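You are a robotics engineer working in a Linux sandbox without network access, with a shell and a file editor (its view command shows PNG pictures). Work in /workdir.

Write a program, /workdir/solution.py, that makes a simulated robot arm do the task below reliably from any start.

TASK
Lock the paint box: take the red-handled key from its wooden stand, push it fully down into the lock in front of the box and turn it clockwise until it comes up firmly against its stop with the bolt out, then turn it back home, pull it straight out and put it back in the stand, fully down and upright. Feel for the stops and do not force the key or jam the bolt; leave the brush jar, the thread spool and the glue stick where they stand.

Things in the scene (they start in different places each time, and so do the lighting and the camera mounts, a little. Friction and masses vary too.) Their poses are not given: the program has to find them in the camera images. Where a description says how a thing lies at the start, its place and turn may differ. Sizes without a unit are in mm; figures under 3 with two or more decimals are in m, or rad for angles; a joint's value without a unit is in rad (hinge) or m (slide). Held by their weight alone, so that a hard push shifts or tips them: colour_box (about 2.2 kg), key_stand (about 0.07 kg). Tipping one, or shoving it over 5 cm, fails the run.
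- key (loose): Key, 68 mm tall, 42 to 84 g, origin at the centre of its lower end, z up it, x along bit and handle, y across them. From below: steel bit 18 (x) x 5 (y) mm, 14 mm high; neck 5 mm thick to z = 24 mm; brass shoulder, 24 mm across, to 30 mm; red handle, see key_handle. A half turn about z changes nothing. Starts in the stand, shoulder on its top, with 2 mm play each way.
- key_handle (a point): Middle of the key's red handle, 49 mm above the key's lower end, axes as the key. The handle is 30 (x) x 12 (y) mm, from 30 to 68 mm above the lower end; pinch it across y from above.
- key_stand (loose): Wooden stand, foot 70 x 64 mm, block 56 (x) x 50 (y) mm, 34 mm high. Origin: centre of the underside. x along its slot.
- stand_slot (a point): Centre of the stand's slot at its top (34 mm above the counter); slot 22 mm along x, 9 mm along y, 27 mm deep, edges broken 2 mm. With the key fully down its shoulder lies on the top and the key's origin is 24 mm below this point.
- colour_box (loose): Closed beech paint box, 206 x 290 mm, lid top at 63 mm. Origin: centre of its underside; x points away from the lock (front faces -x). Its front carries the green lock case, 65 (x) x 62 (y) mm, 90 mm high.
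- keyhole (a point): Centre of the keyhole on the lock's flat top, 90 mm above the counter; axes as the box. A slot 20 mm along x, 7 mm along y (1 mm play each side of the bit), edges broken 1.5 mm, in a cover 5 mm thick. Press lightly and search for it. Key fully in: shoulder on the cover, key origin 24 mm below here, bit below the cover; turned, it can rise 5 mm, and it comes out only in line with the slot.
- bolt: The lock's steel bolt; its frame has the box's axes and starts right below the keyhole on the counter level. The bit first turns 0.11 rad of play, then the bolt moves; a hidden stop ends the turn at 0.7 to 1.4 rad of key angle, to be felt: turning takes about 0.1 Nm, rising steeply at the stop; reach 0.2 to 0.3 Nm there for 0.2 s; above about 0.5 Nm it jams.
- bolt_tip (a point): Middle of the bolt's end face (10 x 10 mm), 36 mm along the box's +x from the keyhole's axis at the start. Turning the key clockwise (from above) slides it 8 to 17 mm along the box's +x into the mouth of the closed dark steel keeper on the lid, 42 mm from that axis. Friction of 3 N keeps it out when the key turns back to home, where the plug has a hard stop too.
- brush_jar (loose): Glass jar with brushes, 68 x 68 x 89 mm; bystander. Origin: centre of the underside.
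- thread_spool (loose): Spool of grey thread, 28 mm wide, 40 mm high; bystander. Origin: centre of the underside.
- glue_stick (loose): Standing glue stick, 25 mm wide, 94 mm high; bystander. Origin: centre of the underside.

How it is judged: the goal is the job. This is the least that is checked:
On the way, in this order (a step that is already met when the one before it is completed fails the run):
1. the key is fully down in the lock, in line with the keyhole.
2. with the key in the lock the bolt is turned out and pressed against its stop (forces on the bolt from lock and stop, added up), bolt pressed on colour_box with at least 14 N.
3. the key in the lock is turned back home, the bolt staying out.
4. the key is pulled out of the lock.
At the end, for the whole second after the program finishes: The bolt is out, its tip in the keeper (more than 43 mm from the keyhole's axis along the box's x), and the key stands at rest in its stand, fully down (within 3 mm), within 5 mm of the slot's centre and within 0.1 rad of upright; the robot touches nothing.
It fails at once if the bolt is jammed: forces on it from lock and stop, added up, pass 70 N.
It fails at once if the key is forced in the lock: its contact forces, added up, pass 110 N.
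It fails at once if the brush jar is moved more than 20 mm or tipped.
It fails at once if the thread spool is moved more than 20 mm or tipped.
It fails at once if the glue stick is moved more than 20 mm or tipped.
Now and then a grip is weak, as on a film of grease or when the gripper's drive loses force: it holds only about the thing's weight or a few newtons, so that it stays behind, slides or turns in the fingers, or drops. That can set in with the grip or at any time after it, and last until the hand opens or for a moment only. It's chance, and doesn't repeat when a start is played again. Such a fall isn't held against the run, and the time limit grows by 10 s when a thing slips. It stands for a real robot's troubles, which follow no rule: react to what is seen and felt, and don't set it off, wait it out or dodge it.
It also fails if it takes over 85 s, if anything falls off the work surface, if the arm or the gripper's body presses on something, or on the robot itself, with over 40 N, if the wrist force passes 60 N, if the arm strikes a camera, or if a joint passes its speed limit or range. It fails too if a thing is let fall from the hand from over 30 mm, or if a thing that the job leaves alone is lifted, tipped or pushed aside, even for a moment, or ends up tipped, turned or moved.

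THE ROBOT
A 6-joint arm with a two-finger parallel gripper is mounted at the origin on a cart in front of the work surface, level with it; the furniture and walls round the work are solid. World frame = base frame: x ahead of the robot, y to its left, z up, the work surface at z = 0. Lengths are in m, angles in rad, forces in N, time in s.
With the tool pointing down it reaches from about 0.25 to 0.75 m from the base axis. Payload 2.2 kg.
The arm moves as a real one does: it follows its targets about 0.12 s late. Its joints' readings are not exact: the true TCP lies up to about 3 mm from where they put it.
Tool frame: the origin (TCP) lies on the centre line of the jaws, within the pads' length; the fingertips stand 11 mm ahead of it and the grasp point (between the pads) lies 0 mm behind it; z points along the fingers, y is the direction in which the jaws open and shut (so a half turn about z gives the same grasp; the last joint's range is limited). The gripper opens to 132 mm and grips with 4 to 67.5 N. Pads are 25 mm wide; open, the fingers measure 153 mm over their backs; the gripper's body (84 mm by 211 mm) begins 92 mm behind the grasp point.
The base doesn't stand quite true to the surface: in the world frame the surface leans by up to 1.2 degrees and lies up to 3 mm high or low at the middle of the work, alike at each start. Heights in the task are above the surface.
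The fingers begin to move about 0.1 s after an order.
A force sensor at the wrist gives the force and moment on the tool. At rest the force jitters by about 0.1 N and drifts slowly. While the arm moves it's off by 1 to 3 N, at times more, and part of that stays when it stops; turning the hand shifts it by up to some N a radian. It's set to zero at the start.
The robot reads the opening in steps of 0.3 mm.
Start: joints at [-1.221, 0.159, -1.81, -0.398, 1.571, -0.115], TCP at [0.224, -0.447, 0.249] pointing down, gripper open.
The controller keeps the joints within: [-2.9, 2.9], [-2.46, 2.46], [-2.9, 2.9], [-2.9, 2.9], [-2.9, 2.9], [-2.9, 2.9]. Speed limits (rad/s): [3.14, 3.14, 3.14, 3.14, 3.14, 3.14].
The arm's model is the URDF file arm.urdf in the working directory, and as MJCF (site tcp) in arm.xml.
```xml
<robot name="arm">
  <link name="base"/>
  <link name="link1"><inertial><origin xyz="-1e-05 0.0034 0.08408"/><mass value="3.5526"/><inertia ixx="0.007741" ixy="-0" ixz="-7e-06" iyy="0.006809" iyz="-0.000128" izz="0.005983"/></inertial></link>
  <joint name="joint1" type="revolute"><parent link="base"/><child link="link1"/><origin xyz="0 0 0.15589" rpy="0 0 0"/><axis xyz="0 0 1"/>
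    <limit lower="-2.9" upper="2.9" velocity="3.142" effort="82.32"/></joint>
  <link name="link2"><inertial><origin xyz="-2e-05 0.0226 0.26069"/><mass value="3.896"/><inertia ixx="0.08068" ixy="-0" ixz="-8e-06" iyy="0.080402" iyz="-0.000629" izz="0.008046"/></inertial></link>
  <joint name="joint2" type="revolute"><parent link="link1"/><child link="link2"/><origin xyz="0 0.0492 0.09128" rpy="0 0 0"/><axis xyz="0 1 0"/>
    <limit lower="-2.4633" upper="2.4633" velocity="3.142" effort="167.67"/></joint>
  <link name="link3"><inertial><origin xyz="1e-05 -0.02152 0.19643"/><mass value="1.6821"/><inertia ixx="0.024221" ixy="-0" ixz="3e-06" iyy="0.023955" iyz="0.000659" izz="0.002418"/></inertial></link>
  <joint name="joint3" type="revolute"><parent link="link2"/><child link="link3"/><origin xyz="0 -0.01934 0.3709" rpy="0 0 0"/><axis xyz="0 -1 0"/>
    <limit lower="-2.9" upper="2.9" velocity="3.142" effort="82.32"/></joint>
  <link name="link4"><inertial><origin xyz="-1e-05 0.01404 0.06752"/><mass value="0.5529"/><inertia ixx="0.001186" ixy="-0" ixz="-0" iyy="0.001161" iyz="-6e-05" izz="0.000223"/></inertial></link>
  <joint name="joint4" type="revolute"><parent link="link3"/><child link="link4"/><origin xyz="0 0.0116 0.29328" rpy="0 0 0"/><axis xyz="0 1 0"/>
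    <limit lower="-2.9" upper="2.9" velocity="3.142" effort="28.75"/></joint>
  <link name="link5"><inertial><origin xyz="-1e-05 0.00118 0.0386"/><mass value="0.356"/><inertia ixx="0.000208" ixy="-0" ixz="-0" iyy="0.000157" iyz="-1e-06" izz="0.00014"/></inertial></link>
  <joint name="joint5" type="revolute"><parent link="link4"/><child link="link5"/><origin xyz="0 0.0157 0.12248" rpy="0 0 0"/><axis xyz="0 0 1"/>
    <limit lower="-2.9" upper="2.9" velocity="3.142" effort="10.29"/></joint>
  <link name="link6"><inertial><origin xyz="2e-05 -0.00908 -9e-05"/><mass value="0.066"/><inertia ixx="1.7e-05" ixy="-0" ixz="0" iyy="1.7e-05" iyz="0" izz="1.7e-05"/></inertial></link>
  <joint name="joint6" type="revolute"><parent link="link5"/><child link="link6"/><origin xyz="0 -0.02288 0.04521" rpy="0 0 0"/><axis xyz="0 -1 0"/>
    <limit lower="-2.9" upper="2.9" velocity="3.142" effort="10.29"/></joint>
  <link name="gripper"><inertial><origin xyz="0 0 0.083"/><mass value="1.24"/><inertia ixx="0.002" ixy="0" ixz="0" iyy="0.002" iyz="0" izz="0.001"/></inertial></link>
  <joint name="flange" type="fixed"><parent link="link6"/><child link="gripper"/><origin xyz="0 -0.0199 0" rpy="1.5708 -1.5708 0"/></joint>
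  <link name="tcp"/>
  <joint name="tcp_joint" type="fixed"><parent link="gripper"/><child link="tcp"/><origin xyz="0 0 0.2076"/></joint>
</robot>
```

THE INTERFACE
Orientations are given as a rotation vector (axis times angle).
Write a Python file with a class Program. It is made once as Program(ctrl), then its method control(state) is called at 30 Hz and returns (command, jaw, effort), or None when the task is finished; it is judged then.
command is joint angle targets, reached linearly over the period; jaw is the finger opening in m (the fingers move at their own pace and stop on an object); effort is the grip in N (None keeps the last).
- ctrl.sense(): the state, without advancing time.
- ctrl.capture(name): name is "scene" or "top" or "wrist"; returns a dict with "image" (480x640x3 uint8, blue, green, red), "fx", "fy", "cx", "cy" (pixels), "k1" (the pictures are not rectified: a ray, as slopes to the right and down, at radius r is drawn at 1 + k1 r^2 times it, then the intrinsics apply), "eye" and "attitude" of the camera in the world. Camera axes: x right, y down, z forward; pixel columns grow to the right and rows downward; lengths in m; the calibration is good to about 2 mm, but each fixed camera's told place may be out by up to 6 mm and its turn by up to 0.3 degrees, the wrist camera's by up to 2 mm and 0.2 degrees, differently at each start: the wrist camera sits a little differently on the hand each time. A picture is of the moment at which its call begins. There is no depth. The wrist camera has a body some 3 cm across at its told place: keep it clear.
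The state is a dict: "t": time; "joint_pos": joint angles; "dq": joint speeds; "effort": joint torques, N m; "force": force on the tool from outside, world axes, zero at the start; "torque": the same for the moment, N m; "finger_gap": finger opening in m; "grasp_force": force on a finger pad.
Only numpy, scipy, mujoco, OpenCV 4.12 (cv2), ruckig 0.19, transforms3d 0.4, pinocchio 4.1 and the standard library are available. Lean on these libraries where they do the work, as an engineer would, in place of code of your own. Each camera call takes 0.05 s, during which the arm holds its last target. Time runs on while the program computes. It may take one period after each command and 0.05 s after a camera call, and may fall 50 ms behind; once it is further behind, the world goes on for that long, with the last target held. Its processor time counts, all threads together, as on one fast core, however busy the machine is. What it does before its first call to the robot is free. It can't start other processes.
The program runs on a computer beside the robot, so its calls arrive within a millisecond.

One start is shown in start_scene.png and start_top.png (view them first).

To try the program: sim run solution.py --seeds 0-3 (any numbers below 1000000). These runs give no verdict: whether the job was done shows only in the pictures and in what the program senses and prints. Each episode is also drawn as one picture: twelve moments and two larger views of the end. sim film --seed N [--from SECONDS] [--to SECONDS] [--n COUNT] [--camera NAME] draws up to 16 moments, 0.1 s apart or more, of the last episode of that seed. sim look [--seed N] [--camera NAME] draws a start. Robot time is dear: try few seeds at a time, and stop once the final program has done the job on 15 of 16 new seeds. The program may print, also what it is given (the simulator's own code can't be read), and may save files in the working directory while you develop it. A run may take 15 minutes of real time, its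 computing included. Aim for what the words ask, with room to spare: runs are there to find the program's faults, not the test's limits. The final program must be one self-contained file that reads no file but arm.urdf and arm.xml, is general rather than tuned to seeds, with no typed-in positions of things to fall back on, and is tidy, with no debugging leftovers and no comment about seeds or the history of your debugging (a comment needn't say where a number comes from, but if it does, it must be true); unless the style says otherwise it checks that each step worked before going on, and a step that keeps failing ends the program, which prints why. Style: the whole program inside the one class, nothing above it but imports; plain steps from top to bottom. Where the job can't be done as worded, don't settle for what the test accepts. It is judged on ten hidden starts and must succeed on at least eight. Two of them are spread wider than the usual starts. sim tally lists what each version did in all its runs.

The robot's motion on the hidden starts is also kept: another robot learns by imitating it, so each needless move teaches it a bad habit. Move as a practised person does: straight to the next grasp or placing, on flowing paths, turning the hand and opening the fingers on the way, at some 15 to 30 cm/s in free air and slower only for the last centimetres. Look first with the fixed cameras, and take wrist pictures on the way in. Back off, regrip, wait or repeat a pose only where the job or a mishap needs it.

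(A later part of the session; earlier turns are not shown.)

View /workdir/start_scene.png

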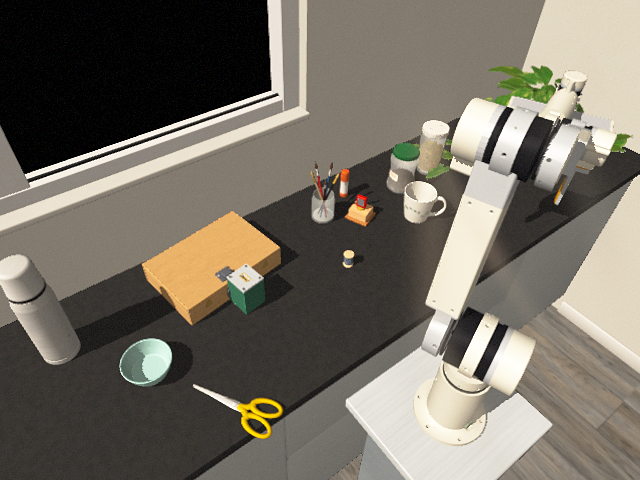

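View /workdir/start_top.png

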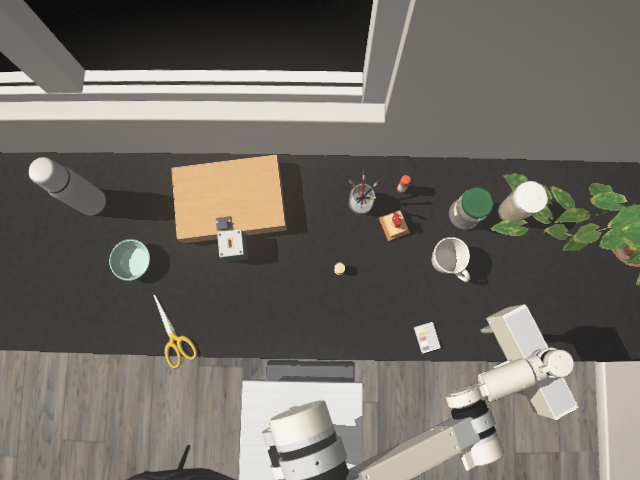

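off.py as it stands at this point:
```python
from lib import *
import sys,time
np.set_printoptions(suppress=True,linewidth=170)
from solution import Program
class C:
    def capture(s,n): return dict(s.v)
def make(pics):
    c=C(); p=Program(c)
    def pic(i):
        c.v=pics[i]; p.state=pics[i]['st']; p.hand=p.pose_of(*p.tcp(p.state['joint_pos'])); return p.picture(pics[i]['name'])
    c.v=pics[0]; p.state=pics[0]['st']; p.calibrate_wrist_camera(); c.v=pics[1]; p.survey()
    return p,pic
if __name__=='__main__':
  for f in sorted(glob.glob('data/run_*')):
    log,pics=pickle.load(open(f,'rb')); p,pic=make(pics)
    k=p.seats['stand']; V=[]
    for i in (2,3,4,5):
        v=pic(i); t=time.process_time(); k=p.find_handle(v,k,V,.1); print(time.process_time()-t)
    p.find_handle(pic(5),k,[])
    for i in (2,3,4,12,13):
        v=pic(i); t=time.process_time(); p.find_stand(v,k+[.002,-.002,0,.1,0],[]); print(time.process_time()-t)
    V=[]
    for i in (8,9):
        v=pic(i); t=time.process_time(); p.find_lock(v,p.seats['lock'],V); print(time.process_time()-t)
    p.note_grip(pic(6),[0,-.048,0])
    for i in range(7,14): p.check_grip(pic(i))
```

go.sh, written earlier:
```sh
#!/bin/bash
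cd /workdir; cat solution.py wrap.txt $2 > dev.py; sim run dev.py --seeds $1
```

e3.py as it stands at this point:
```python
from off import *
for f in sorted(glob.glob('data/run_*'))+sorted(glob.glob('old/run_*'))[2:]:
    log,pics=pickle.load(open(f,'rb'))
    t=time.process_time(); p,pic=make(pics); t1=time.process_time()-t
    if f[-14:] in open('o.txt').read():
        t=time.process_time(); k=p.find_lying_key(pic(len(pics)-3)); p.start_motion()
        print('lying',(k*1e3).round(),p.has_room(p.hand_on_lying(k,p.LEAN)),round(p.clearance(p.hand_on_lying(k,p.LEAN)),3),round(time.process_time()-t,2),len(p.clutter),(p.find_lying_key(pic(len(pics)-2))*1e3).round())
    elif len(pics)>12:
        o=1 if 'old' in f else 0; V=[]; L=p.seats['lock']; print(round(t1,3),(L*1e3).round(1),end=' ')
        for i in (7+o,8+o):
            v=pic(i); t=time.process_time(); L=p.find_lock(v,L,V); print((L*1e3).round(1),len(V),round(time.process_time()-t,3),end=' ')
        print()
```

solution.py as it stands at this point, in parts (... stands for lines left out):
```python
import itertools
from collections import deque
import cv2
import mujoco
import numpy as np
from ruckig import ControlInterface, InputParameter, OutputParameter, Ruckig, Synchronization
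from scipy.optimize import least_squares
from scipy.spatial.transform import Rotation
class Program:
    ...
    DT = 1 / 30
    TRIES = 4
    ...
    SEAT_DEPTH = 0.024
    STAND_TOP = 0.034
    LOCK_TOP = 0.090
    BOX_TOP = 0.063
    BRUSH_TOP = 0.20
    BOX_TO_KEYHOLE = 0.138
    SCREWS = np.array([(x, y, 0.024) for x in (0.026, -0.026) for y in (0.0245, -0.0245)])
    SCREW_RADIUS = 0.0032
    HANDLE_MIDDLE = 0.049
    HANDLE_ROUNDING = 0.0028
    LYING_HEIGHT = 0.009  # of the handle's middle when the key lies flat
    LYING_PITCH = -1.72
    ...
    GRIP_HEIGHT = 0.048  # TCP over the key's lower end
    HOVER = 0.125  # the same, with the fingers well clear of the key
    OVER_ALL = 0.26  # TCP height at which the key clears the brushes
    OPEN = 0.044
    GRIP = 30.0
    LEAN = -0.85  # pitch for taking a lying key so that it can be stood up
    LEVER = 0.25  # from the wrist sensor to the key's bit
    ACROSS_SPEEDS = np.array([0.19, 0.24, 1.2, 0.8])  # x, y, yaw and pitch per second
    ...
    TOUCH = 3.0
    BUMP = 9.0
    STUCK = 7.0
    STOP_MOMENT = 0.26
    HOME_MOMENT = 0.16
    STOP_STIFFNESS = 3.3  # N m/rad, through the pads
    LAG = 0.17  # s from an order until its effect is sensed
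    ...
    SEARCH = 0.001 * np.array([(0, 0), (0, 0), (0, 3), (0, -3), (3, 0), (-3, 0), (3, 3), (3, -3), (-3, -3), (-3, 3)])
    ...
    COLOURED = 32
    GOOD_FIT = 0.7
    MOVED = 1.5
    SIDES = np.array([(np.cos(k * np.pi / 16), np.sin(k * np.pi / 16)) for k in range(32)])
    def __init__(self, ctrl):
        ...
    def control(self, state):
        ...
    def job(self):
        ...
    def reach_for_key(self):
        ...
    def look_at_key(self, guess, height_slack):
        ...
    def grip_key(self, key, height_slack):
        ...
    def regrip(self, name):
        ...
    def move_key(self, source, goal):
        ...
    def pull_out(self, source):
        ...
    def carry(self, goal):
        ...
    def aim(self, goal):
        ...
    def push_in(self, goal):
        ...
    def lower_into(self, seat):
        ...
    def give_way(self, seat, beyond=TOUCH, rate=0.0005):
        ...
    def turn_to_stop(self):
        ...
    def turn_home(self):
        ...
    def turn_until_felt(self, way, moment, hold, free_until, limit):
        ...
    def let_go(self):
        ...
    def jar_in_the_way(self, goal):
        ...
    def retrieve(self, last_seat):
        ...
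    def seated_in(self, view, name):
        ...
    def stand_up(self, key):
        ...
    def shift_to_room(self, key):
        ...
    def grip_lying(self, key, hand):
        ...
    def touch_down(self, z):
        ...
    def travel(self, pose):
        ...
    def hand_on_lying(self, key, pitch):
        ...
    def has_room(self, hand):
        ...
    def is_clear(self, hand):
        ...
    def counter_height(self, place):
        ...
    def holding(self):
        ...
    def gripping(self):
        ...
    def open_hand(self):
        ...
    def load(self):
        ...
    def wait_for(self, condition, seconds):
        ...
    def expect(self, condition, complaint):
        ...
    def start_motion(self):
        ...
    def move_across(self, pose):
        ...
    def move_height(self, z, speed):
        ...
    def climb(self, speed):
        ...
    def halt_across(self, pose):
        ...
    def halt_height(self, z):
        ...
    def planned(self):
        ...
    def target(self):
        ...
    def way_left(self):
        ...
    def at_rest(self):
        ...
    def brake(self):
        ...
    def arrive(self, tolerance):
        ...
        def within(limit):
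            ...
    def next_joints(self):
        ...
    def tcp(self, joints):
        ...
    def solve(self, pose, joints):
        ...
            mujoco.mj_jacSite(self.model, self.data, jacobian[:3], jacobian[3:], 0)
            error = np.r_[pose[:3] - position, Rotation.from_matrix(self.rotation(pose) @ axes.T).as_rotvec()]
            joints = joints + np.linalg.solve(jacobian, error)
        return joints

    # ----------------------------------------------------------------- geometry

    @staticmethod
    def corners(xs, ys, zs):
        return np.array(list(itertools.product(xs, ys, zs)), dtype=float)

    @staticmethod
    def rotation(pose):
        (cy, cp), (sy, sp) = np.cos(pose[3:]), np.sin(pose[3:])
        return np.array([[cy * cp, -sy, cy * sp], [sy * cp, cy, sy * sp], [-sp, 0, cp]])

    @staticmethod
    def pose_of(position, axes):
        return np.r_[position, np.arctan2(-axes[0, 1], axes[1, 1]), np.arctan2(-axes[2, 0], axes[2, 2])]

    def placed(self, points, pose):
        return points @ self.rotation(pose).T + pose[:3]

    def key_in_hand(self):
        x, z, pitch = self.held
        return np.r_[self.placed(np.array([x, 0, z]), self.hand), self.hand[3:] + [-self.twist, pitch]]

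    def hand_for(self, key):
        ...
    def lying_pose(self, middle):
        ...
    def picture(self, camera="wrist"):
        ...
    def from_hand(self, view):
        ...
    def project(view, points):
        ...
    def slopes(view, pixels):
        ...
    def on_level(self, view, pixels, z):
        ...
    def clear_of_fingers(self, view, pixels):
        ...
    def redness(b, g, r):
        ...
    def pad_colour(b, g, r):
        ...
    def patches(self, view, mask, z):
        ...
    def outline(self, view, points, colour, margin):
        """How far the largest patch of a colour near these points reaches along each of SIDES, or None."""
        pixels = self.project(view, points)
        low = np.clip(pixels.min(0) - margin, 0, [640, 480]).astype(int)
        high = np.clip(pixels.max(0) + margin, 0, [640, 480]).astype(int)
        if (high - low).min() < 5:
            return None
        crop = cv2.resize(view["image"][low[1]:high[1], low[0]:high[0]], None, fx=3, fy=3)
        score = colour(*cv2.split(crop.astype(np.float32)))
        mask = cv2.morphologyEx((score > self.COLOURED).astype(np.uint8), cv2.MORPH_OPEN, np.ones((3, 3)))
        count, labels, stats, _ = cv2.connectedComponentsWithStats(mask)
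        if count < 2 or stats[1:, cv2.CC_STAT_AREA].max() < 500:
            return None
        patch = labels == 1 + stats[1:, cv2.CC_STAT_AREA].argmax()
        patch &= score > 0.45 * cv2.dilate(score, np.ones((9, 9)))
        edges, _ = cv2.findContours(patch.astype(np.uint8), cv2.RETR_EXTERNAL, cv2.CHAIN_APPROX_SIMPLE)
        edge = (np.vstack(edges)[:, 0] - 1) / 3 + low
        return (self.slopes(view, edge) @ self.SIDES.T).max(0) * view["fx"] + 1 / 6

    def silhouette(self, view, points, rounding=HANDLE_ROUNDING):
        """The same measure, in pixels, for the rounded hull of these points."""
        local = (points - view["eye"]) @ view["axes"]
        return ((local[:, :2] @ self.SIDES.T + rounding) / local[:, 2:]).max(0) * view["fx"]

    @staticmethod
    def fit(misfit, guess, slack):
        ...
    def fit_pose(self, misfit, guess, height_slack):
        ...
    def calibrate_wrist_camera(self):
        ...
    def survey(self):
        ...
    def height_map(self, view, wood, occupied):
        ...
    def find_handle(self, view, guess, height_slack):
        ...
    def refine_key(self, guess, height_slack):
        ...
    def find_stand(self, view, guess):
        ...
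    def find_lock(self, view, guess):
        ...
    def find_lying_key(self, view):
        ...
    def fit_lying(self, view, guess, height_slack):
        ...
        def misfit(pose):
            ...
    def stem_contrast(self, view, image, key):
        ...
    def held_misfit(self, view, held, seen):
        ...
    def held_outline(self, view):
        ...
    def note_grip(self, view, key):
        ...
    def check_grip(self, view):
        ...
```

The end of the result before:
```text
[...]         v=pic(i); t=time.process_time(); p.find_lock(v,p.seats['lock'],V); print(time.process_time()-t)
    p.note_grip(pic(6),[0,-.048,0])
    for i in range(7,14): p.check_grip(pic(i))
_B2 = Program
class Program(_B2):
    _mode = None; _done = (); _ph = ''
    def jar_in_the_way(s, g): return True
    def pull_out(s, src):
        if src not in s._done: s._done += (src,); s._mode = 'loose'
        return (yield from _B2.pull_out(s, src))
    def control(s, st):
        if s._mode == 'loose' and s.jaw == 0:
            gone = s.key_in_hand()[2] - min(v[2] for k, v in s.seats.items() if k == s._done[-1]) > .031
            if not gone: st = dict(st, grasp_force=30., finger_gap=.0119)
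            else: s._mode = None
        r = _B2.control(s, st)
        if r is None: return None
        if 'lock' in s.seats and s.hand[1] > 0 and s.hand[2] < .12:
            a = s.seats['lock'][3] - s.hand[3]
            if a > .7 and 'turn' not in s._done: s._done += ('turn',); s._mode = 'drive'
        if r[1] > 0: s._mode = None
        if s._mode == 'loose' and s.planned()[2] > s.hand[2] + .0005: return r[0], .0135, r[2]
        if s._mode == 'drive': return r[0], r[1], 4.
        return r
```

```bash
cd /workdir && ./go.sh 106; sim film --seed 106 --help 2>&1 | head -20
```

```text
seed 106: ran (5.28 s)
  peaks (forces smoothed over 0.04 s; joint_speed as a share of its limit): {'wrist_N': 1.94, 'joint_speed': 0.19}
  printed:
    Taking the key again in the stand.
    Stopped at 4.0 s: the key is not standing where it should be.
    LOG data/run_1893778302.pkl Mz max 0.027 min -0.012, s over 0.2: 0.00 fits 0.24 0.20 2.99 1.84 1.35 2.17 1.59 1.24
seed 106 drawn, picture: /workdir/pics/film_63_106.png
1 run
usage: sim film [-h] [--seed SEED] [--from START] [--to STOP] [--n N]
                [--camera CAMERA]

options:
  -h, --help       show this help message and exit
  --seed SEED
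  --from START
  --to STOP
  --n N
  --camera CAMERA
```

```bash
cd /workdir && cat > t1.py <<'E'
from off import *
log,pics=pickle.load(open(sys.argv[1],'rb')); p,pic=make(pics)
k=p.seats['stand']; print(k)
tiles=[]
for i in range(2,len(pics)):
    v=pic(i)
    seen=p.outline(v,p.placed(p.handle,k),p.redness,35)
    r=p.find_handle(v,k,.004); print(i,round(p.state['t'],2),p.hand.round(4),v['gap'],p.state['grasp_force'],r)
    if r is not None: k=r
    im=v['image'][200:420,170:390]; b,g,rr=cv2.split(im.astype(np.float32)); sc=p.redness(b,g,rr)
    m=cv2.cvtColor(np.clip(sc*3,0,255).astype(np.uint8),cv2.COLOR_GRAY2BGR); m[sc>32]=(0,255,0)
    tiles.append(cv2.resize(np.vstack([im,m]),None,fx=1.3,fy=1.3))
tiles=tiles[:10]
while len(tiles)%5: tiles.append(tiles[0]*0)
cv2.imwrite('pics/a.png',np.vstack([np.hstack(tiles[i:i+5]) for i in range(0,len(tiles),5)]))
for l in log[-50::2]: print(round(l['t'],2),l['hand'].round(4),round(l['finger_gap'],4),round(l['grasp_force'],1),l['force'].round(1))
E
python t1.py data/run_1893778302.pkl
```

View /workdir/pics/a.png

```text
[ 0.49641958 -0.1527814   0.01       -0.36973131  0.        ]
2 1.57 [ 0.4336 -0.2157  0.1486 -0.5672  0.0029] 0.044118 0.0 [ 0.49800824 -0.15019659  0.014      -0.34181243  0.        ]
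3 2.22 [ 0.4991 -0.1503  0.1164 -0.3423 -0.0053] 0.044118 0.0 None
4 2.83 [ 0.4978 -0.1498  0.0611 -0.3413  0.0015] 0.044118 0.0 None
5 3.12 [ 0.4983 -0.15    0.0611 -0.3413 -0.0006] 0.011868 29.994537234306335 [ 0.49756009 -0.14883031  0.01000034 -0.37848449  0.        ]
6 3.3 [ 0.4983 -0.15    0.0612 -0.3413 -0.0006] 0.011868 7.192440256476402 [ 0.49732342 -0.14864641  0.00921204 -0.3786146   0.        ]
7 3.62 [ 0.498  -0.1499  0.0634 -0.3413 -0.0005] 0.040248 0.0 None
8 3.7 [ 0.4984 -0.15    0.0636 -0.3413 -0.0012] 0.043343999999999994 0.0 None
9 3.82 [ 0.4985 -0.1501  0.0637 -0.3418 -0.0015] 0.043859999999999996 0.0 None
10 3.9 [ 0.4985 -0.1501  0.0637 -0.3418 -0.0015] 0.044118 0.0 None
1.92 [ 0.4829 -0.1617  0.1342 -0.4248  0.0032] 0.0441 0.0 [-1.2  1.3 -0.3]
1.98 [ 0.49   -0.1555  0.1342 -0.3919  0.0003] 0.0441 0.0 [0.8 2.2 0.1]
2.05 [ 0.4936 -0.1514  0.1316 -0.3645  0.0012] 0.0441 0.0 [0.5 0.6 0.6]
2.12 [ 0.4964 -0.15    0.1272 -0.3491 -0.001 ] 0.0441 0.0 [-0.3  0.5  0.6]
2.18 [ 0.4988 -0.1503  0.1208 -0.3434 -0.0051] 0.0441 0.0 [-0.3 -0.2  1.3]
2.3 [ 0.4986 -0.1501  0.1045 -0.3415 -0.0019] 0.0441 0.0 [-1.1  0.1 -1.8]
2.37 [ 0.4983 -0.15    0.0978 -0.3413 -0.0004] 0.0441 0.0 [-0.8  0.6  0.4]
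2.43 [ 0.4992 -0.1504  0.0914 -0.3413 -0.0034] 0.0441 0.0 [-0.4 -0.5  0.6]
2.5 [ 0.4992 -0.1504  0.0843 -0.3413 -0.0028] 0.0441 0.0 [-1.3 -0.1  0.3]
2.57 [ 0.4989 -0.1503  0.0781 -0.3413 -0.0018] 0.0441 0.0 [-0.6  0.   0.4]
2.63 [ 0.4989 -0.1502  0.0727 -0.3413 -0.002 ] 0.0441 0.0 [-1.4 -0.6  0.4]
2.7 [ 0.4987 -0.1501  0.0675 -0.3413 -0.0015] 0.0441 0.0 [ 0.3 -0.8 -0.3]
2.77 [ 0.4981 -0.1499  0.0632 -0.3413  0.0004] 0.0441 0.0 [-0.6 -0.2 -1. ]
2.83 [ 0.4978 -0.1498  0.0611 -0.3413  0.0015] 0.0441 0.0 [-1.1 -0.4 -0.9]
2.95 [ 0.4982 -0.1499  0.0611 -0.3413 -0.0002] 0.0379 0.0 [-0.3 -0.6  0.3]
3.02 [ 0.4982 -0.15    0.0611 -0.3413 -0.0004] 0.0222 0.0 [-0.8 -0.3  0.3]
3.08 [ 0.4983 -0.15    0.0611 -0.3413 -0.0006] 0.0119 30.0 [-0.5 -0.6  0.7]
3.2 [ 0.4983 -0.15    0.0611 -0.3413 -0.0006] 0.0119 30.0 [-0.6 -0.4  0.5]
3.27 [ 0.4983 -0.15    0.0611 -0.3413 -0.0006] 0.0119 10.3 [-0.5 -0.6  0.6]
3.38 [ 0.4979 -0.1498  0.0622 -0.3413  0.    ] 0.0119 6.4 [-0.2 -0.7 -0.2]
3.45 [ 0.4977 -0.1497  0.0629 -0.3413  0.0004] 0.0119 6.4 [-0.7 -0.7 -0.3]
3.52 [ 0.4978 -0.1497  0.0632 -0.3413  0.0001] 0.0217 0.0 [-0.5 -0.7  0.2]
3.58 [ 0.4978 -0.1498  0.0632 -0.3413 -0.0001] 0.0366 0.0 [-0.6 -0.5 -0.1]
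3.7 [ 0.4984 -0.15    0.0636 -0.3413 -0.0012] 0.0433 0.0 [-0.7 -0.6 -0. ]
3.82 [ 0.4985 -0.1501  0.0637 -0.3418 -0.0015] 0.0439 0.0 [-0.8 -0.4  0.2]
```

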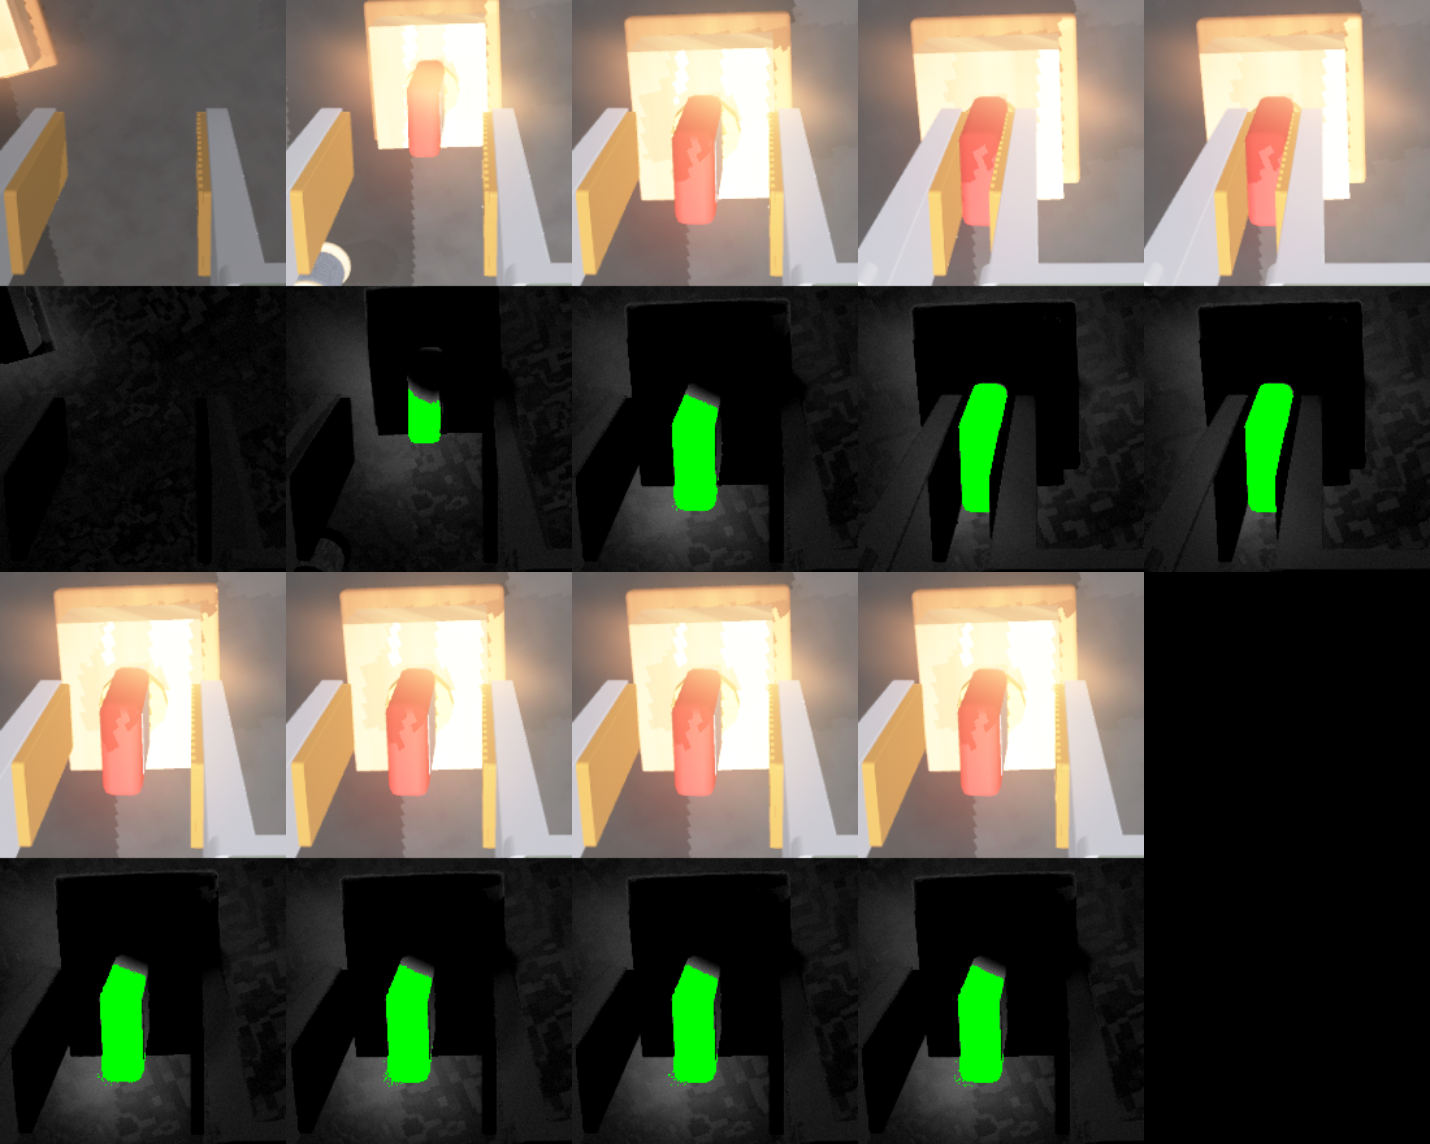

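```bash
cd /workdir && ls data | wc -l; du -sh data; cat > t2.py <<'E'
from off import *
log,pics=pickle.load(open('data/run_1893778302.pkl','rb'))
for i,u,vs in ((3,280,range(240,328,4)),(4,272,range(266,380,5))):
    im=pics[i]['image'].astype(int)
    print(i)
    for v in vs:
        print(v,*[im[v,x][::-1] for x in (u-24,u,u+26)], im[v,u]@[1,-2,1])
E
python t2.py; cat lib.py | head -30
```

```text
23
277M	data
3
240 [255 250 217] [255 254 237] [255 255 254] -16
244 [255 251 217] [255 254 237] [255 255 252] -16
248 [255 251 217] [252 189 135] [255 255 252] 9
252 [255 251 217] [253 204 145] [255 255 252] -10
256 [255 251 217] [254 215 152] [255 255 252] -24
260 [255 251 217] [254 220 157] [255 255 252] -29
264 [255 251 217] [255 222 160] [255 255 251] -29
268 [255 251 218] [255 223 167] [255 255 251] -24
272 [255 251 219] [255 222 170] [255 255 251] -19
276 [255 251 219] [255 216 166] [255 255 251] -11
280 [255 251 220] [255 207 163] [255 255 252] 4
284 [255 250 220] [255 199 159] [255 255 252] 16
288 [255 250 220] [255 190 154] [255 255 252] 29
292 [255 250 219] [255 183 149] [255 255 252] 38
296 [255 250 220] [255 178 148] [255 255 254] 47
300 [255 250 220] [255 172 146] [255 255 254] 57
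304 [255 250 219] [255 168 143] [255 255 254] 62
308 [255 250 218] [255 166 143] [255 255 254] 66
312 [255 250 218] [255 164 142] [255 255 248] 69
316 [155 117 101] [255 161 141] [192 157 139] 74
320 [153 116 101] [255 149 130] [187 155 137] 87
324 [149 114 101] [184 149 135] [183 154 138] 21
4
266 [255 255 253] [255 253 227] [255 255 252] -24
271 [255 249 211] [255 251 216] [255 255 252] -31
276 [255 255 253] [253 202 144] [255 255 252] -7
281 [255 247 208] [252 189 135] [255 255 252] 9
286 [255 247 208] [251 178 128] [255 253 227] 23
291 [255 247 208] [250 167 121] [255 249 210] 37
296 [255 255 207] [249 159 116] [253 234 166] 47
301 [250 205 135] [251 154 114] [255 253 193] 57
306 [243 128 100] [254 152 117] [255 254 225] 67
311 [244 126  97] [254 150 115] [255 255 253] 69
316 [242 124  96] [254 148 114] [255 255 253] 72
321 [242 125  98] [255 170 141] [255 255 253] 56
326 [243 136 106] [255 169 142] [255 255 253] 59
331 [239 132 103] [255 168 142] [255 255 253] 61
336 [246 149 117] [255 167 143] [255 255 253] 64
341 [253 189 145] [255 165 142] [255 255 253] 67
346 [253 207 161] [255 164 143] [255 255 254] 70
351 [254 226 180] [255 163 143] [255 255 253] 72
356 [178 113  95] [255 164 144] [197 163 143] 71
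361 [166 115 100] [255 161 143] [192 160 144] 76
366 [158 115 102] [255 159 143] [190 157 143] 80
371 [151 109  99] [255 151 134] [185 153 141] 87
376 [147 108  99] [181 146 137] [178 151 138] 26
import numpy as np, cv2, pickle, glob, mujoco
from scipy.spatial.transform import Rotation as Rot
def load():
    return [pickle.load(open(f,'rb')) for f in sorted(glob.glob('data/start_*.pkl'))]
def proj(c,P):
    R=Rot.from_rotvec(c['attitude']).as_matrix()
    p=(np.asarray(P)-c['eye'])@R
    s=p[...,:2]/p[...,2:]
    s=s*(1+c['k1']*(s**2).sum(-1,keepdims=True))
    return s*[c['fx'],c['fy']]+[c['cx'],c['cy']]
m=mujoco.MjModel.from_xml_path('arm.xml'); d=mujoco.MjData(m)
def fk(q):
    d.qpos[:]=q; mujoco.mj_kinematics(m,d)
    return d.site_xpos[0].copy(), d.site_xmat[0].reshape(3,3).copy()
def rect(c,ctr,z,half,res,yaw=0):
    g=np.arange(-half,half+res/2,res); X,Y=np.meshgrid(g,g)
    cs,sn=np.cos(yaw),np.sin(yaw)
    x,y=-Y,-X
    P=np.stack([ctr[0]+cs*x-sn*y,ctr[1]+sn*x+cs*y,np.full_like(X,z)],-1)
    uv=proj(c,P).astype(np.float32)
    return cv2.remap(c['image'],uv[...,0],uv[...,1],cv2.INTER_CUBIC)
def ray(c,uv):
    s=(np.asarray(uv,float)-[c['cx'],c['cy']])/[c['fx'],c['fy']]; u=s.copy()
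    for _ in range(8): u=s/(1+c['k1']*(u**2).sum(-1,keepdims=True))
    return np.concatenate([u,np.ones(u.shape[:-1]+(1,))],-1)@Rot.from_rotvec(c['attitude']).as_matrix().T
def back(c,uv,z):
    r=ray(c,uv); return c['eye']+r*((z-c['eye'][2])/r[...,2:])
def plot(t,series,name,W=1600,H=200):
    out=[]
    t=np.asarray(t)
```

```bash
cd /workdir && cp solution.py v_prev.py && python - <<'E'
s=open('solution.py').read()
s=s.replace("""        score = colour(*cv2.split(crop.astype(np.float32)))
        mask = cv2.morphologyEx((score > self.COLOURED).astype(np.uint8), cv2.MORPH_OPEN, np.ones((3, 3)))
""","""        b, g, r = cv2.split(crop.astype(np.float32))
        score = colour(b, g, r)
        mask = cv2.morphologyEx((score > self.COLOURED + 0.08 * g).astype(np.uint8), cv2.MORPH_OPEN, np.ones((3, 3)))
""")
s=s.replace("""        patch &= score > 0.45 * cv2.dilate(score, np.ones((9, 9)))
""","""        patch &= score > 0.45 * cv2.dilate(score, np.ones((9, 9)))
        patch |= self.washed_out(patch, g, r)
""")
s=s.replace('''    def silhouette(self''','''    @staticmethod
    def washed_out(patch, g, r):
        """Where glare has bleached a red patch: bright pixels that join it with no edge in between."""
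        window = np.ones((7, 7))
        low, high = cv2.erode(g, window), cv2.dilate(g, window)
        smooth = (r > 235) & (g < 235) & (high - low < 14)
        _, labels = cv2.connectedComponents(smooth.astype(np.uint8), connectivity=4)
        joined = smooth & np.isin(labels, np.unique(labels[patch]))
        rim = (cv2.dilate(joined.astype(np.uint8), np.ones((11, 11))) > 0) & (r > 235) & (g < (low + high) / 2)
        return joined | rim

    def silhouette(self''')
open('solution.py','w').write(s)
E
cat > t3.py <<'E'
from off import *
import v_prev, solution
def mk(M,pics):
    c=C(); p=M.Program(c)
    def pic(i):
        c.v=pics[i]; p.state=pics[i]['st']; p.hand=p.pose_of(*p.tcp(p.state['joint_pos'])); return p.picture(pics[i]['name'])
    c.v=pics[0]; p.state=pics[0]['st']; p.calibrate_wrist_camera(); c.v=pics[1]; p.survey()
    return p,pic
tiles=[]
for f in sorted(glob.glob('data/run_*')):
    log,pics=pickle.load(open(f,'rb'))
    if len(pics)<6 or pics[1]['name']!='top': continue
    for M in (v_prev,solution):
        p,pic=mk(M,pics); errs=[]
        def fit(*a,F=M.Program.fit): r=F(*a); errs.append(r[1]); return r
        p.fit=fit
        if M is solution:
            def wo(patch,g,r):
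                w=M.Program.washed_out(patch,g,r)
                if (w&~patch).sum()>150:
                    im=np.dstack([g,g,r]).astype(np.uint8); 
                    for m,c in ((patch|w,(255,0,0)),(patch,(0,160,0))): cv2.drawContours(im,cv2.findContours(m.astype(np.uint8),0,1)[0],-1,c,1)
                    ys,xs=np.nonzero(patch|w); im=im[max(ys.min()-20,0):ys.max()+20,max(xs.min()-20,0):xs.max()+20]
                    tiles.append(cv2.putText(cv2.resize(im,(150,300)),f[-8:-4],(0,12),0,.5,(0,0,0)))
                return w
            p.washed_out=wo
        k=p.seats['stand']; out=[]
        for i in (2,3,4):
            v=pic(i); t=time.process_time(); r=p.find_handle(v,k,.004); dt=time.process_time()-t
            if r is not None: k=r
            out.append('%.2f %s'%(errs[-1] if errs else -1,'None' if r is None else (r[:4]*1e3).round(1)))
        mv=[]; v=pic(5)
        if v['gap']<.014:
            p.note_grip(v,k)
            for i in range(6,len(pics)):
                v=pic(i)
                if not .01<v['gap']<.014: break
                s=p.held_outline(v); mv.append(-1 if s is None else round(np.abs(p.held_misfit(v,p.held,s)-p.held_bias).max(),1))
        print(f[-8:-4],' | '.join(out),*mv, '%.3f'%dt)
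print(len(tiles)); tiles=tiles[:40]
while len(tiles)%10: tiles.append(tiles[0]*0)
cv2.imwrite('pics/a.png',np.vstack([np.hstack(tiles[i:i+10]) for i in range(0,len(tiles),10)]))
E
python t3.py
```

View /workdir/pics/a.png

```text
1110 0.11 [ 552.6 -172.    11.8 -368.3] | 0.10 [ 552.5 -172.2   11.5 -377.4] | 0.15 [ 553.  -172.2   12.3 -381.5] 0.6 0.024
1110 0.07 [ 552.6 -171.9   11.5 -371.3] | 0.09 [ 552.4 -172.2   11.3 -377.6] | 0.15 [ 552.9 -172.2   12.3 -382.2] 0.6 0.017
8224 0.08 [ 498.9 -148.4   11.   311.5] | 0.12 [ 498.9 -149.2   11.1  292.6] | 0.16 [ 499.2 -149.2   11.6  293.5] 0.2 0.3 0.3 0.7 0.3 0.4 0.5 0.3 0.016
8224 0.08 [ 498.9 -148.2   10.5  311.3] | 0.13 [ 498.9 -149.2   11.1  292.6] | 0.16 [ 499.2 -149.2   11.6  293.5] 0.2 0.3 0.3 0.7 0.4 0.4 0.6 0.3 0.018
7396 0.14 [ 395.2 -298.9   11.9  486.9] | 0.13 [ 395.4 -299.9   12.8  470.8] | 0.10 [ 395.9 -299.9   13.4  466.3] 0.3 0.014
7396 0.14 [ 395.2 -298.9   11.9  487. ] | 0.14 [ 395.2 -299.9   12.4  471.7] | 0.12 [ 395.8 -299.9   13.3  467.1] 0.3 0.013
9244 0.18 [ 563.6 -102.6   12.1 -284. ] | 0.10 [ 563.5 -102.7   10.8 -299.9] | 0.19 [ 564.2 -102.8   12.  -308.3] 0.3 0.4 0.4 3.3 0.014
9244 0.19 [ 563.6 -102.5   12.  -285.5] | 0.08 [ 563.3 -102.6   10.4 -297. ] | 0.19 [ 564.2 -102.8   12.  -308.3] 0.3 0.4 0.4 3.3 0.020
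2791 0.15 [ 372.4 -203.8    9.7  337.2] | 0.12 [ 372.1 -205.4   10.3  317.7] | 0.19 [ 372.6 -205.5   11.5  315.9] 0.6 0.5 0.3 0.3 0.3 0.3 0.3 0.2 0.009
2791 0.14 [ 372.3 -203.8    9.7  337.2] | 0.12 [ 372.1 -205.3   10.2  317.7] | 0.19 [ 372.5 -205.4   11.4  315.9] 0.6 0.5 0.3 0.3 0.3 0.3 0.3 0.2 0.013
0451 0.10 [ 517.5 -260.1    8.7 -413.3] | 0.05 [ 516.6 -262.    11.4 -426.2] | 0.14 [ 516.9 -262.2   12.3 -426.9] 0.3 0.6 0.6 0.3 0.3 0.8 0.7 0.3 0.012
0451 0.09 [ 517.5 -259.9    8.2 -411.5] | 0.06 [ 516.5 -261.9   11.1 -424.9] | 0.15 [ 516.9 -262.2   12.3 -426.6] 0.3 0.6 0.6 0.3 0.3 0.8 0.7 0.3 0.018
9062 0.36 [ 458.  -220.7    8.5 -352.1] | 0.14 [ 453.6 -228.6   10.3 -354.8] | 0.14 [ 453.9 -228.9   12.1 -354.3] 0.3 0.3 0.3 0.4 0.3 0.5 0.5 0.1 0.013
9062 0.35 [ 458.  -219.5    6.  -358.5] | 0.11 [ 453.5 -228.6   10.  -354.8] | 0.14 [ 453.9 -228.9   12.  -354.3] 0.3 0.3 0.3 0.5 0.3 0.5 0.5 0.1 0.024
6166 0.17 [ 405.  -206.3   11.7 -327.2] | 0.12 [ 405.2 -206.7   11.5 -333. ] | 0.15 [ 405.7 -206.8   12.4 -337.2] 0.2 0.7 0.3 0.3 0.3 0.3 0.3 0.3 0.3 0.3 0.3 0.3 0.3 0.3 0.3 0.3 0.3 0.3 0.3 0.3 0.3 0.3 0.3 0.3 0.3 0.3 0.3 0.019
6166 0.17 [ 405.  -206.3   11.7 -327.2] | 0.12 [ 405.2 -206.7   11.5 -333. ] | 0.15 [ 405.7 -206.8   12.4 -337.2] 0.2 0.3 0.3 0.3 0.3 0.3 0.3 0.3 0.3 0.3 0.3 0.3 0.3 0.3 0.3 0.3 0.3 0.3 0.3 0.3 0.3 0.3 0.3 0.3 0.3 0.3 0.3 0.015
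9673 0.17 [ 405.  -206.2   11.6 -326.9] | 0.14 [ 405.2 -206.7   11.3 -332.1] | 0.15 [ 405.7 -206.8   12.5 -336.4] 0.1 0.3 0.3 0.3 0.3 0.3 0.3 0.3 0.3 0.3 0.3 0.3 0.3 0.3 0.2 0.3 0.2 0.3 0.3 0.3 0.2 0.3 0.3 0.3 0.012
9673 0.17 [ 405.  -206.2   11.6 -326.9] | 0.14 [ 405.2 -206.7   11.3 -332.1] | 0.15 [ 405.7 -206.8   12.5 -336.4] 0.1 0.3 0.3 0.3 0.2 0.3 0.2 0.2 0.3 0.3 0.2 0.3 0.3 0.3 0.2 0.2 0.2 0.2 0.3 0.3 0.2 0.2 0.3 0.3 0.025
2669 0.41 [ 457.9 -221.     9.  -347.5] | 0.09 [ 453.5 -228.6   10.  -350.8] | 0.10 [ 453.9 -228.9   12.1 -352. ] 33.5 0.019
2669 0.31 [ 457.8 -219.6    6.  -357.9] | 0.09 [ 453.5 -228.6   10.  -350.8] | 0.10 [ 453.9 -228.9   12.1 -352. ] 33.5 0.022
9528 0.41 [ 457.9 -221.     9.  -347.5] | 0.09 [ 453.5 -228.6   10.  -350.8] | 0.10 [ 453.9 -228.9   12.1 -352. ] 33.1 56.6 0.018
9528 0.31 [ 457.8 -219.6    6.  -357.9] | 0.09 [ 453.5 -228.6   10.  -350.8] | 0.10 [ 453.9 -228.9   12.1 -352. ] 33.1 56.6 0.021
8302 0.13 [ 498.  -150.2   14.  -341.8] | 2.83 None | 1.89 None 0.1 0.017
8302 0.11 [ 498.1 -149.7   13.2 -343.7] | 0.16 [ 498.6 -150.    14.  -342.8] | 0.15 [ 498.9 -150.1   13.9 -349.5] 0.1 0.022
4
```

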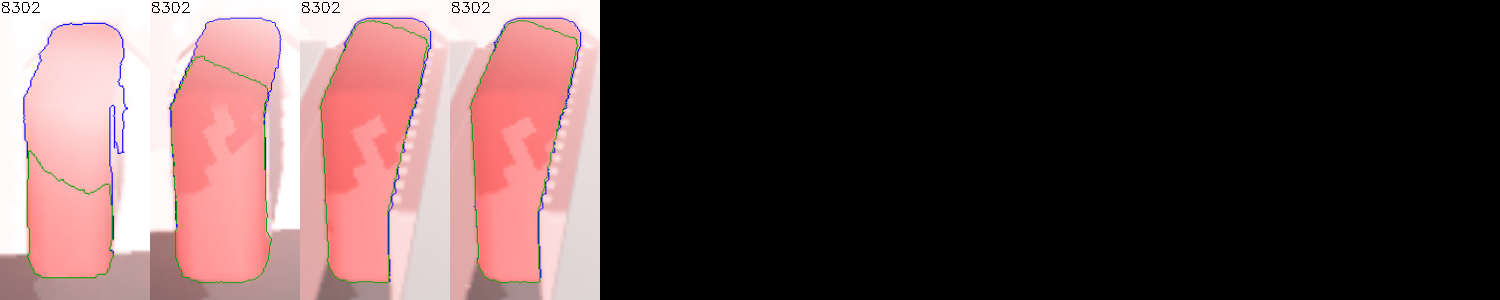

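```bash
cd /workdir && cat > t4.py <<'E'
from off import *
import v_prev, solution
exec(open('t3.py').read().split('tiles=[]')[0].split('import v_prev, solution')[1])
def glare(im,gain,k):
    x=-np.log(1-np.minimum(im,253).astype(np.float32)/255); x=x**1.6*gain
    b=np.maximum(x-2.0,0); x=x+k*cv2.GaussianBlur(np.minimum(b,8),(0,0),20)
    return (255*(1-np.exp(-x**(1/1.6)))).round().astype(np.uint8)
res={}; tiles=[]
for f in sorted(glob.glob('data/run_*')):
    log,pics=pickle.load(open(f,'rb'))
    if len(pics)<6 or f[-8:-4] in ('9673','9528','2669'): continue
    for M in (v_prev,solution):
        p,pic=mk(M,pics); k=p.seats['stand']
        q,qic=mk(solution,pics); ref=[]
        for i in (2,3,4): k=q.find_handle(qic(i),k,.004); ref.append(k)
        for g,kk in ((1.3,.1),(1.6,.2),(2,.3),(2.5,.35)):
            for i in (3,4):
                v=pic(i); v['image']=glare(v['image'],g,kk); r=p.find_handle(v,ref[i-2]+[.001,.001,0,.02,0],.004)
                res.setdefault((g,M.__name__,'fit'),[]).append(np.nan if r is None else 1e3*np.linalg.norm((r-ref[i-2])[:2]))
                if M is solution and i==4 and g>1.9: tiles.append(v['image'][230:400,210:340])
            v=pic(5); v['image']=glare(v['image'],g,kk)
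            try: p.note_grip(v,k)
            except RuntimeError: continue
            for i in range(6,min(len(pics),14)):
                v=pic(i)
                if not .01<v['gap']<.014 or f[-8:-4]=='9244' and i>8: break
                v['image']=glare(v['image'],g,kk)
                s=p.held_outline(v); res.setdefault((g,M.__name__,'held'),[]).append(99 if s is None else np.abs(p.held_misfit(v,p.held,s)-p.held_bias).max())
for k in sorted(res):
    a=np.array(res[k]); print(k,len(a),'none',np.isnan(a).sum(),'>1.5',(a>1.5).sum(),np.sort(a[~np.isnan(a)])[-5:].round(1))
while len(tiles)%10: tiles.append(tiles[0]*0)
cv2.imwrite('pics/a.png',np.vstack([np.hstack(tiles[i:i+10]) for i in range(0,len(tiles),10)]))
E
python t4.py
```

View /workdir/pics/a.png

```text
(1.3, 'solution', 'fit') 18 none 3 >1.5 2 [0.6 0.7 1.  2.  2.5]
(1.3, 'solution', 'held') 46 none 0 >1.5 17 [14.1 14.1 14.4 15.4 15.7]
(1.3, 'v_prev', 'fit') 18 none 4 >1.5 2 [0.6 1.  1.3 1.9 2. ]
(1.3, 'v_prev', 'held') 46 none 0 >1.5 15 [13.1 13.1 13.1 13.4 13.7]
(1.6, 'solution', 'fit') 18 none 12 >1.5 3 [0.1 0.8 1.7 2.3 2.5]
(1.6, 'solution', 'held') 46 none 0 >1.5 35 [13.7 14.1 15.1 22.1 22.4]
(1.6, 'v_prev', 'fit') 18 none 14 >1.5 0 [0.2 0.2 0.4 0.8]
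(1.6, 'v_prev', 'held') 46 none 0 >1.5 35 [18.7 19.1 20.1 20.2 20.4]
(2, 'solution', 'fit') 18 none 15 >1.5 1 [0.3 0.5 2.7]
(2, 'solution', 'held') 46 none 0 >1.5 41 [16.8 18.1 20.4 23.8 24.1]
(2, 'v_prev', 'fit') 18 none 15 >1.5 0 [0.2 0.5 1.4]
(2, 'v_prev', 'held') 46 none 0 >1.5 42 [17.  17.1 19.1 21.4 21.7]
(2.5, 'solution', 'fit') 18 none 12 >1.5 0 [0.4 0.4 0.4 0.5 0.7]
(2.5, 'solution', 'held') 46 none 0 >1.5 36 [18.1 19.7 20.1 21.4 21.7]
(2.5, 'v_prev', 'fit') 18 none 16 >1.5 1 [0.2 1.8]
(2.5, 'v_prev', 'held') 46 none 0 >1.5 41 [21.7 21.7 21.7 21.8 24.4]
```

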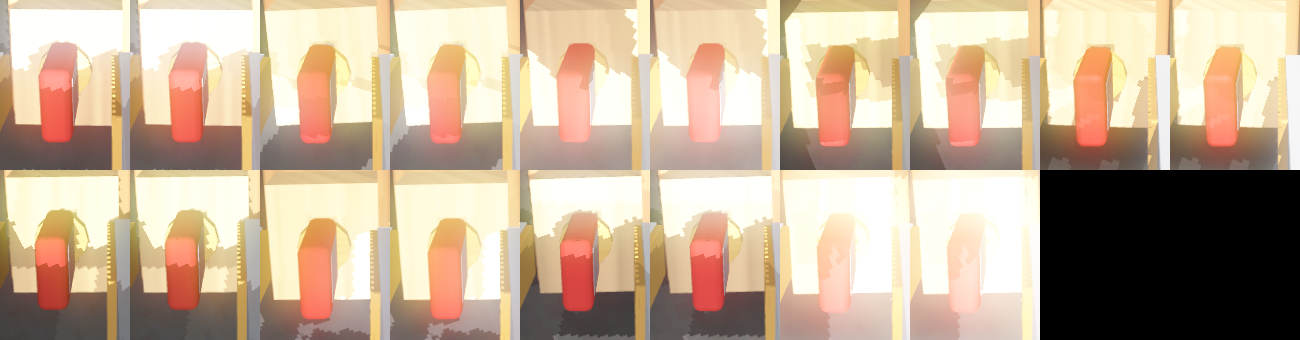

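```bash
cd /workdir && python - <<'E'
s=open('solution.py').read()
a=s.index('        window = np.ones((7, 7))'); b=s.index('    def silhouette(self')
s=s[:a]+'''        window = np.ones((7, 7))
        low, high = cv2.erode(g, window), cv2.dilate(g, window)
        pale = ~patch & (g > 60) & (r > g + 20)
        smooth = pale & (high - low < 14) & (cv2.morphologyEx(r, cv2.MORPH_GRADIENT, window) < 14)
        _, labels = cv2.connectedComponents(smooth.astype(np.uint8), connectivity=4)
        joined = smooth & np.isin(labels, labels[cv2.dilate(patch.astype(np.uint8), np.ones((3, 3))) > 0])
        rim = pale & (cv2.dilate(joined.astype(np.uint8), np.ones((11, 11))) > 0) & (g < (low + high) / 2)
        return joined | rim

'''+s[b:]
open('solution.py','w').write(s)
E
python t4.py; python t3.py | cut -c1-170
```

View /workdir/pics/a.png

```text
(1.3, 'solution', 'fit') 18 none 1 >1.5 0 [0.6 0.6 0.7 0.7 0.8]
(1.3, 'solution', 'held') 46 none 0 >1.5 1 [ 1.   1.   1.1  1.3 36.6]
(1.3, 'v_prev', 'fit') 18 none 4 >1.5 2 [0.6 1.1 1.3 1.9 2. ]
(1.3, 'v_prev', 'held') 46 none 0 >1.5 15 [13.1 13.1 13.1 13.4 13.7]
(1.6, 'solution', 'fit') 18 none 8 >1.5 1 [0.3 0.4 0.4 0.4 2.4]
(1.6, 'solution', 'held') 46 none 0 >1.5 9 [38.4 38.4 38.5 38.5 38.5]
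(1.6, 'v_prev', 'fit') 18 none 14 >1.5 0 [0.2 0.2 0.4 0.8]
(1.6, 'v_prev', 'held') 46 none 0 >1.5 35 [18.7 19.1 20.1 20.2 20.4]
(2, 'solution', 'fit') 18 none 12 >1.5 0 [0.2 0.3 0.4 0.5 0.7]
(2, 'solution', 'held') 46 none 0 >1.5 16 [ 7.6 15.2 20.2 23.4 24.1]
(2, 'v_prev', 'fit') 18 none 15 >1.5 0 [0.2 0.5 1.4]
(2, 'v_prev', 'held') 46 none 0 >1.5 42 [17.  17.1 19.1 21.4 21.7]
(2.5, 'solution', 'fit') 18 none 10 >1.5 0 [0.5 0.5 0.6 0.6 0.7]
(2.5, 'solution', 'held') 46 none 0 >1.5 17 [20.1 20.2 25.5 26.8 29.7]
(2.5, 'v_prev', 'fit') 18 none 16 >1.5 1 [0.2 1.8]
(2.5, 'v_prev', 'held') 46 none 0 >1.5 41 [21.7 21.7 21.7 21.8 24.4]
1110 0.11 [ 552.6 -172.    11.8 -368.3] | 0.10 [ 552.5 -172.2   11.5 -377.4] | 0.15 [ 553.  -172.2   12.3 -381.5] 0.6 0.016
1110 0.07 [ 552.6 -171.9   11.5 -371.3] | 0.09 [ 552.4 -172.2   11.3 -377.6] | 0.15 [ 552.9 -172.2   12.3 -382.2] 0.6 0.019
8224 0.08 [ 498.9 -148.4   11.   311.5] | 0.12 [ 498.9 -149.2   11.1  292.6] | 0.16 [ 499.2 -149.2   11.6  293.5] 0.2 0.3 0.3 0.7 0.3 0.4 0.5 0.3 0.016
8224 0.08 [ 498.9 -148.2   10.5  311.2] | 0.12 [ 498.9 -149.2   11.1  292.6] | 0.16 [ 499.2 -149.2   11.6  293.5] 0.2 0.3 0.3 0.7 0.4 0.4 0.6 0.3 0.018
7396 0.14 [ 395.2 -298.9   11.9  486.9] | 0.13 [ 395.4 -299.9   12.8  470.8] | 0.10 [ 395.9 -299.9   13.4  466.3] 0.3 0.012
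7396 0.13 [ 395.2 -298.9   11.9  486.9] | 0.14 [ 395.2 -299.9   12.4  471.7] | 0.12 [ 395.8 -299.9   13.3  467.1] 0.3 0.022
9244 0.18 [ 563.6 -102.6   12.1 -284. ] | 0.10 [ 563.5 -102.7   10.8 -299.9] | 0.19 [ 564.2 -102.8   12.  -308.3] 0.3 0.4 0.4 3.3 0.016
9244 0.19 [ 563.6 -102.5   12.  -285.5] | 0.07 [ 563.3 -102.6   10.4 -298.1] | 0.19 [ 564.2 -102.8   12.  -308.3] 0.3 0.4 0.4 3.3 0.024
2791 0.15 [ 372.4 -203.8    9.7  337.2] | 0.12 [ 372.1 -205.4   10.3  317.7] | 0.19 [ 372.6 -205.5   11.5  315.9] 0.6 0.5 0.3 0.3 0.3 0.3 0.3 0.2 0.012
2791 0.15 [ 372.4 -203.8    9.7  337.2] | 0.12 [ 372.1 -205.4   10.3  317.7] | 0.19 [ 372.6 -205.5   11.5  315.9] 0.6 0.5 0.3 0.3 0.3 0.3 0.3 0.2 0.018
0451 0.10 [ 517.5 -260.1    8.7 -413.3] | 0.05 [ 516.6 -262.    11.4 -426.2] | 0.14 [ 516.9 -262.2   12.3 -426.9] 0.3 0.6 0.6 0.3 0.3 0.8 0.7 0.3 0.013
0451 0.09 [ 517.5 -259.9    8.2 -411.5] | 0.06 [ 516.5 -261.9   11.1 -424.9] | 0.15 [ 516.9 -262.2   12.3 -426.6] 0.3 0.6 0.6 0.3 0.3 0.8 0.7 0.3 0.019
9062 0.36 [ 458.  -220.7    8.5 -352.1] | 0.14 [ 453.6 -228.6   10.3 -354.8] | 0.14 [ 453.9 -228.9   12.1 -354.3] 0.3 0.3 0.3 0.4 0.3 0.5 0.5 0.1 0.015
9062 0.35 [ 458.  -219.5    6.  -358.5] | 0.11 [ 453.5 -228.6   10.  -354.8] | 0.14 [ 453.9 -228.9   12.  -354.3] 0.3 0.3 0.3 0.5 0.3 0.5 0.5 0.1 0.022
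6166 0.17 [ 405.  -206.3   11.7 -327.2] | 0.12 [ 405.2 -206.7   11.5 -333. ] | 0.15 [ 405.7 -206.8   12.4 -337.2] 0.2 0.7 0.3 0.3 0.3 0.3 0.3 0.3 0.3 0.3 0.3 0.3 0.3 0.3 
6166 0.17 [ 405.  -206.3   11.7 -327.2] | 0.12 [ 405.2 -206.7   11.5 -333. ] | 0.15 [ 405.7 -206.8   12.4 -337.2] 0.2 0.3 0.3 0.3 0.3 0.3 0.3 0.3 0.3 0.3 0.3 0.3 0.3 0.3 
9673 0.17 [ 405.  -206.2   11.6 -326.9] | 0.14 [ 405.2 -206.7   11.3 -332.1] | 0.15 [ 405.7 -206.8   12.5 -336.4] 0.1 0.3 0.3 0.3 0.3 0.3 0.3 0.3 0.3 0.3 0.3 0.3 0.3 0.3 
9673 0.17 [ 405.  -206.2   11.6 -326.9] | 0.14 [ 405.2 -206.7   11.3 -332.1] | 0.15 [ 405.7 -206.8   12.5 -336.4] 0.1 0.3 0.3 0.3 0.2 0.3 0.2 0.2 0.3 0.3 0.2 0.3 0.3 0.3 
2669 0.41 [ 457.9 -221.     9.  -347.5] | 0.09 [ 453.5 -228.6   10.  -350.8] | 0.10 [ 453.9 -228.9   12.1 -352. ] 33.5 0.013
2669 0.31 [ 457.8 -219.6    6.  -357.9] | 0.09 [ 453.5 -228.6   10.  -350.8] | 0.10 [ 453.9 -228.9   12.1 -352. ] 33.5 0.019
9528 0.41 [ 457.9 -221.     9.  -347.5] | 0.09 [ 453.5 -228.6   10.  -350.8] | 0.10 [ 453.9 -228.9   12.1 -352. ] 33.1 56.6 0.014
9528 0.31 [ 457.8 -219.6    6.  -357.9] | 0.09 [ 453.5 -228.6   10.  -350.8] | 0.10 [ 453.9 -228.9   12.1 -352. ] 33.1 56.6 0.025
8302 0.13 [ 498.  -150.2   14.  -341.8] | 2.83 None | 1.89 None 0.1 0.016
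8302 0.11 [ 498.1 -149.7   13.2 -343.7] | 0.14 [ 498.6 -150.    13.9 -344.2] | 0.13 [ 498.8 -150.1   13.9 -351.2] 0.1 0.023
4
```

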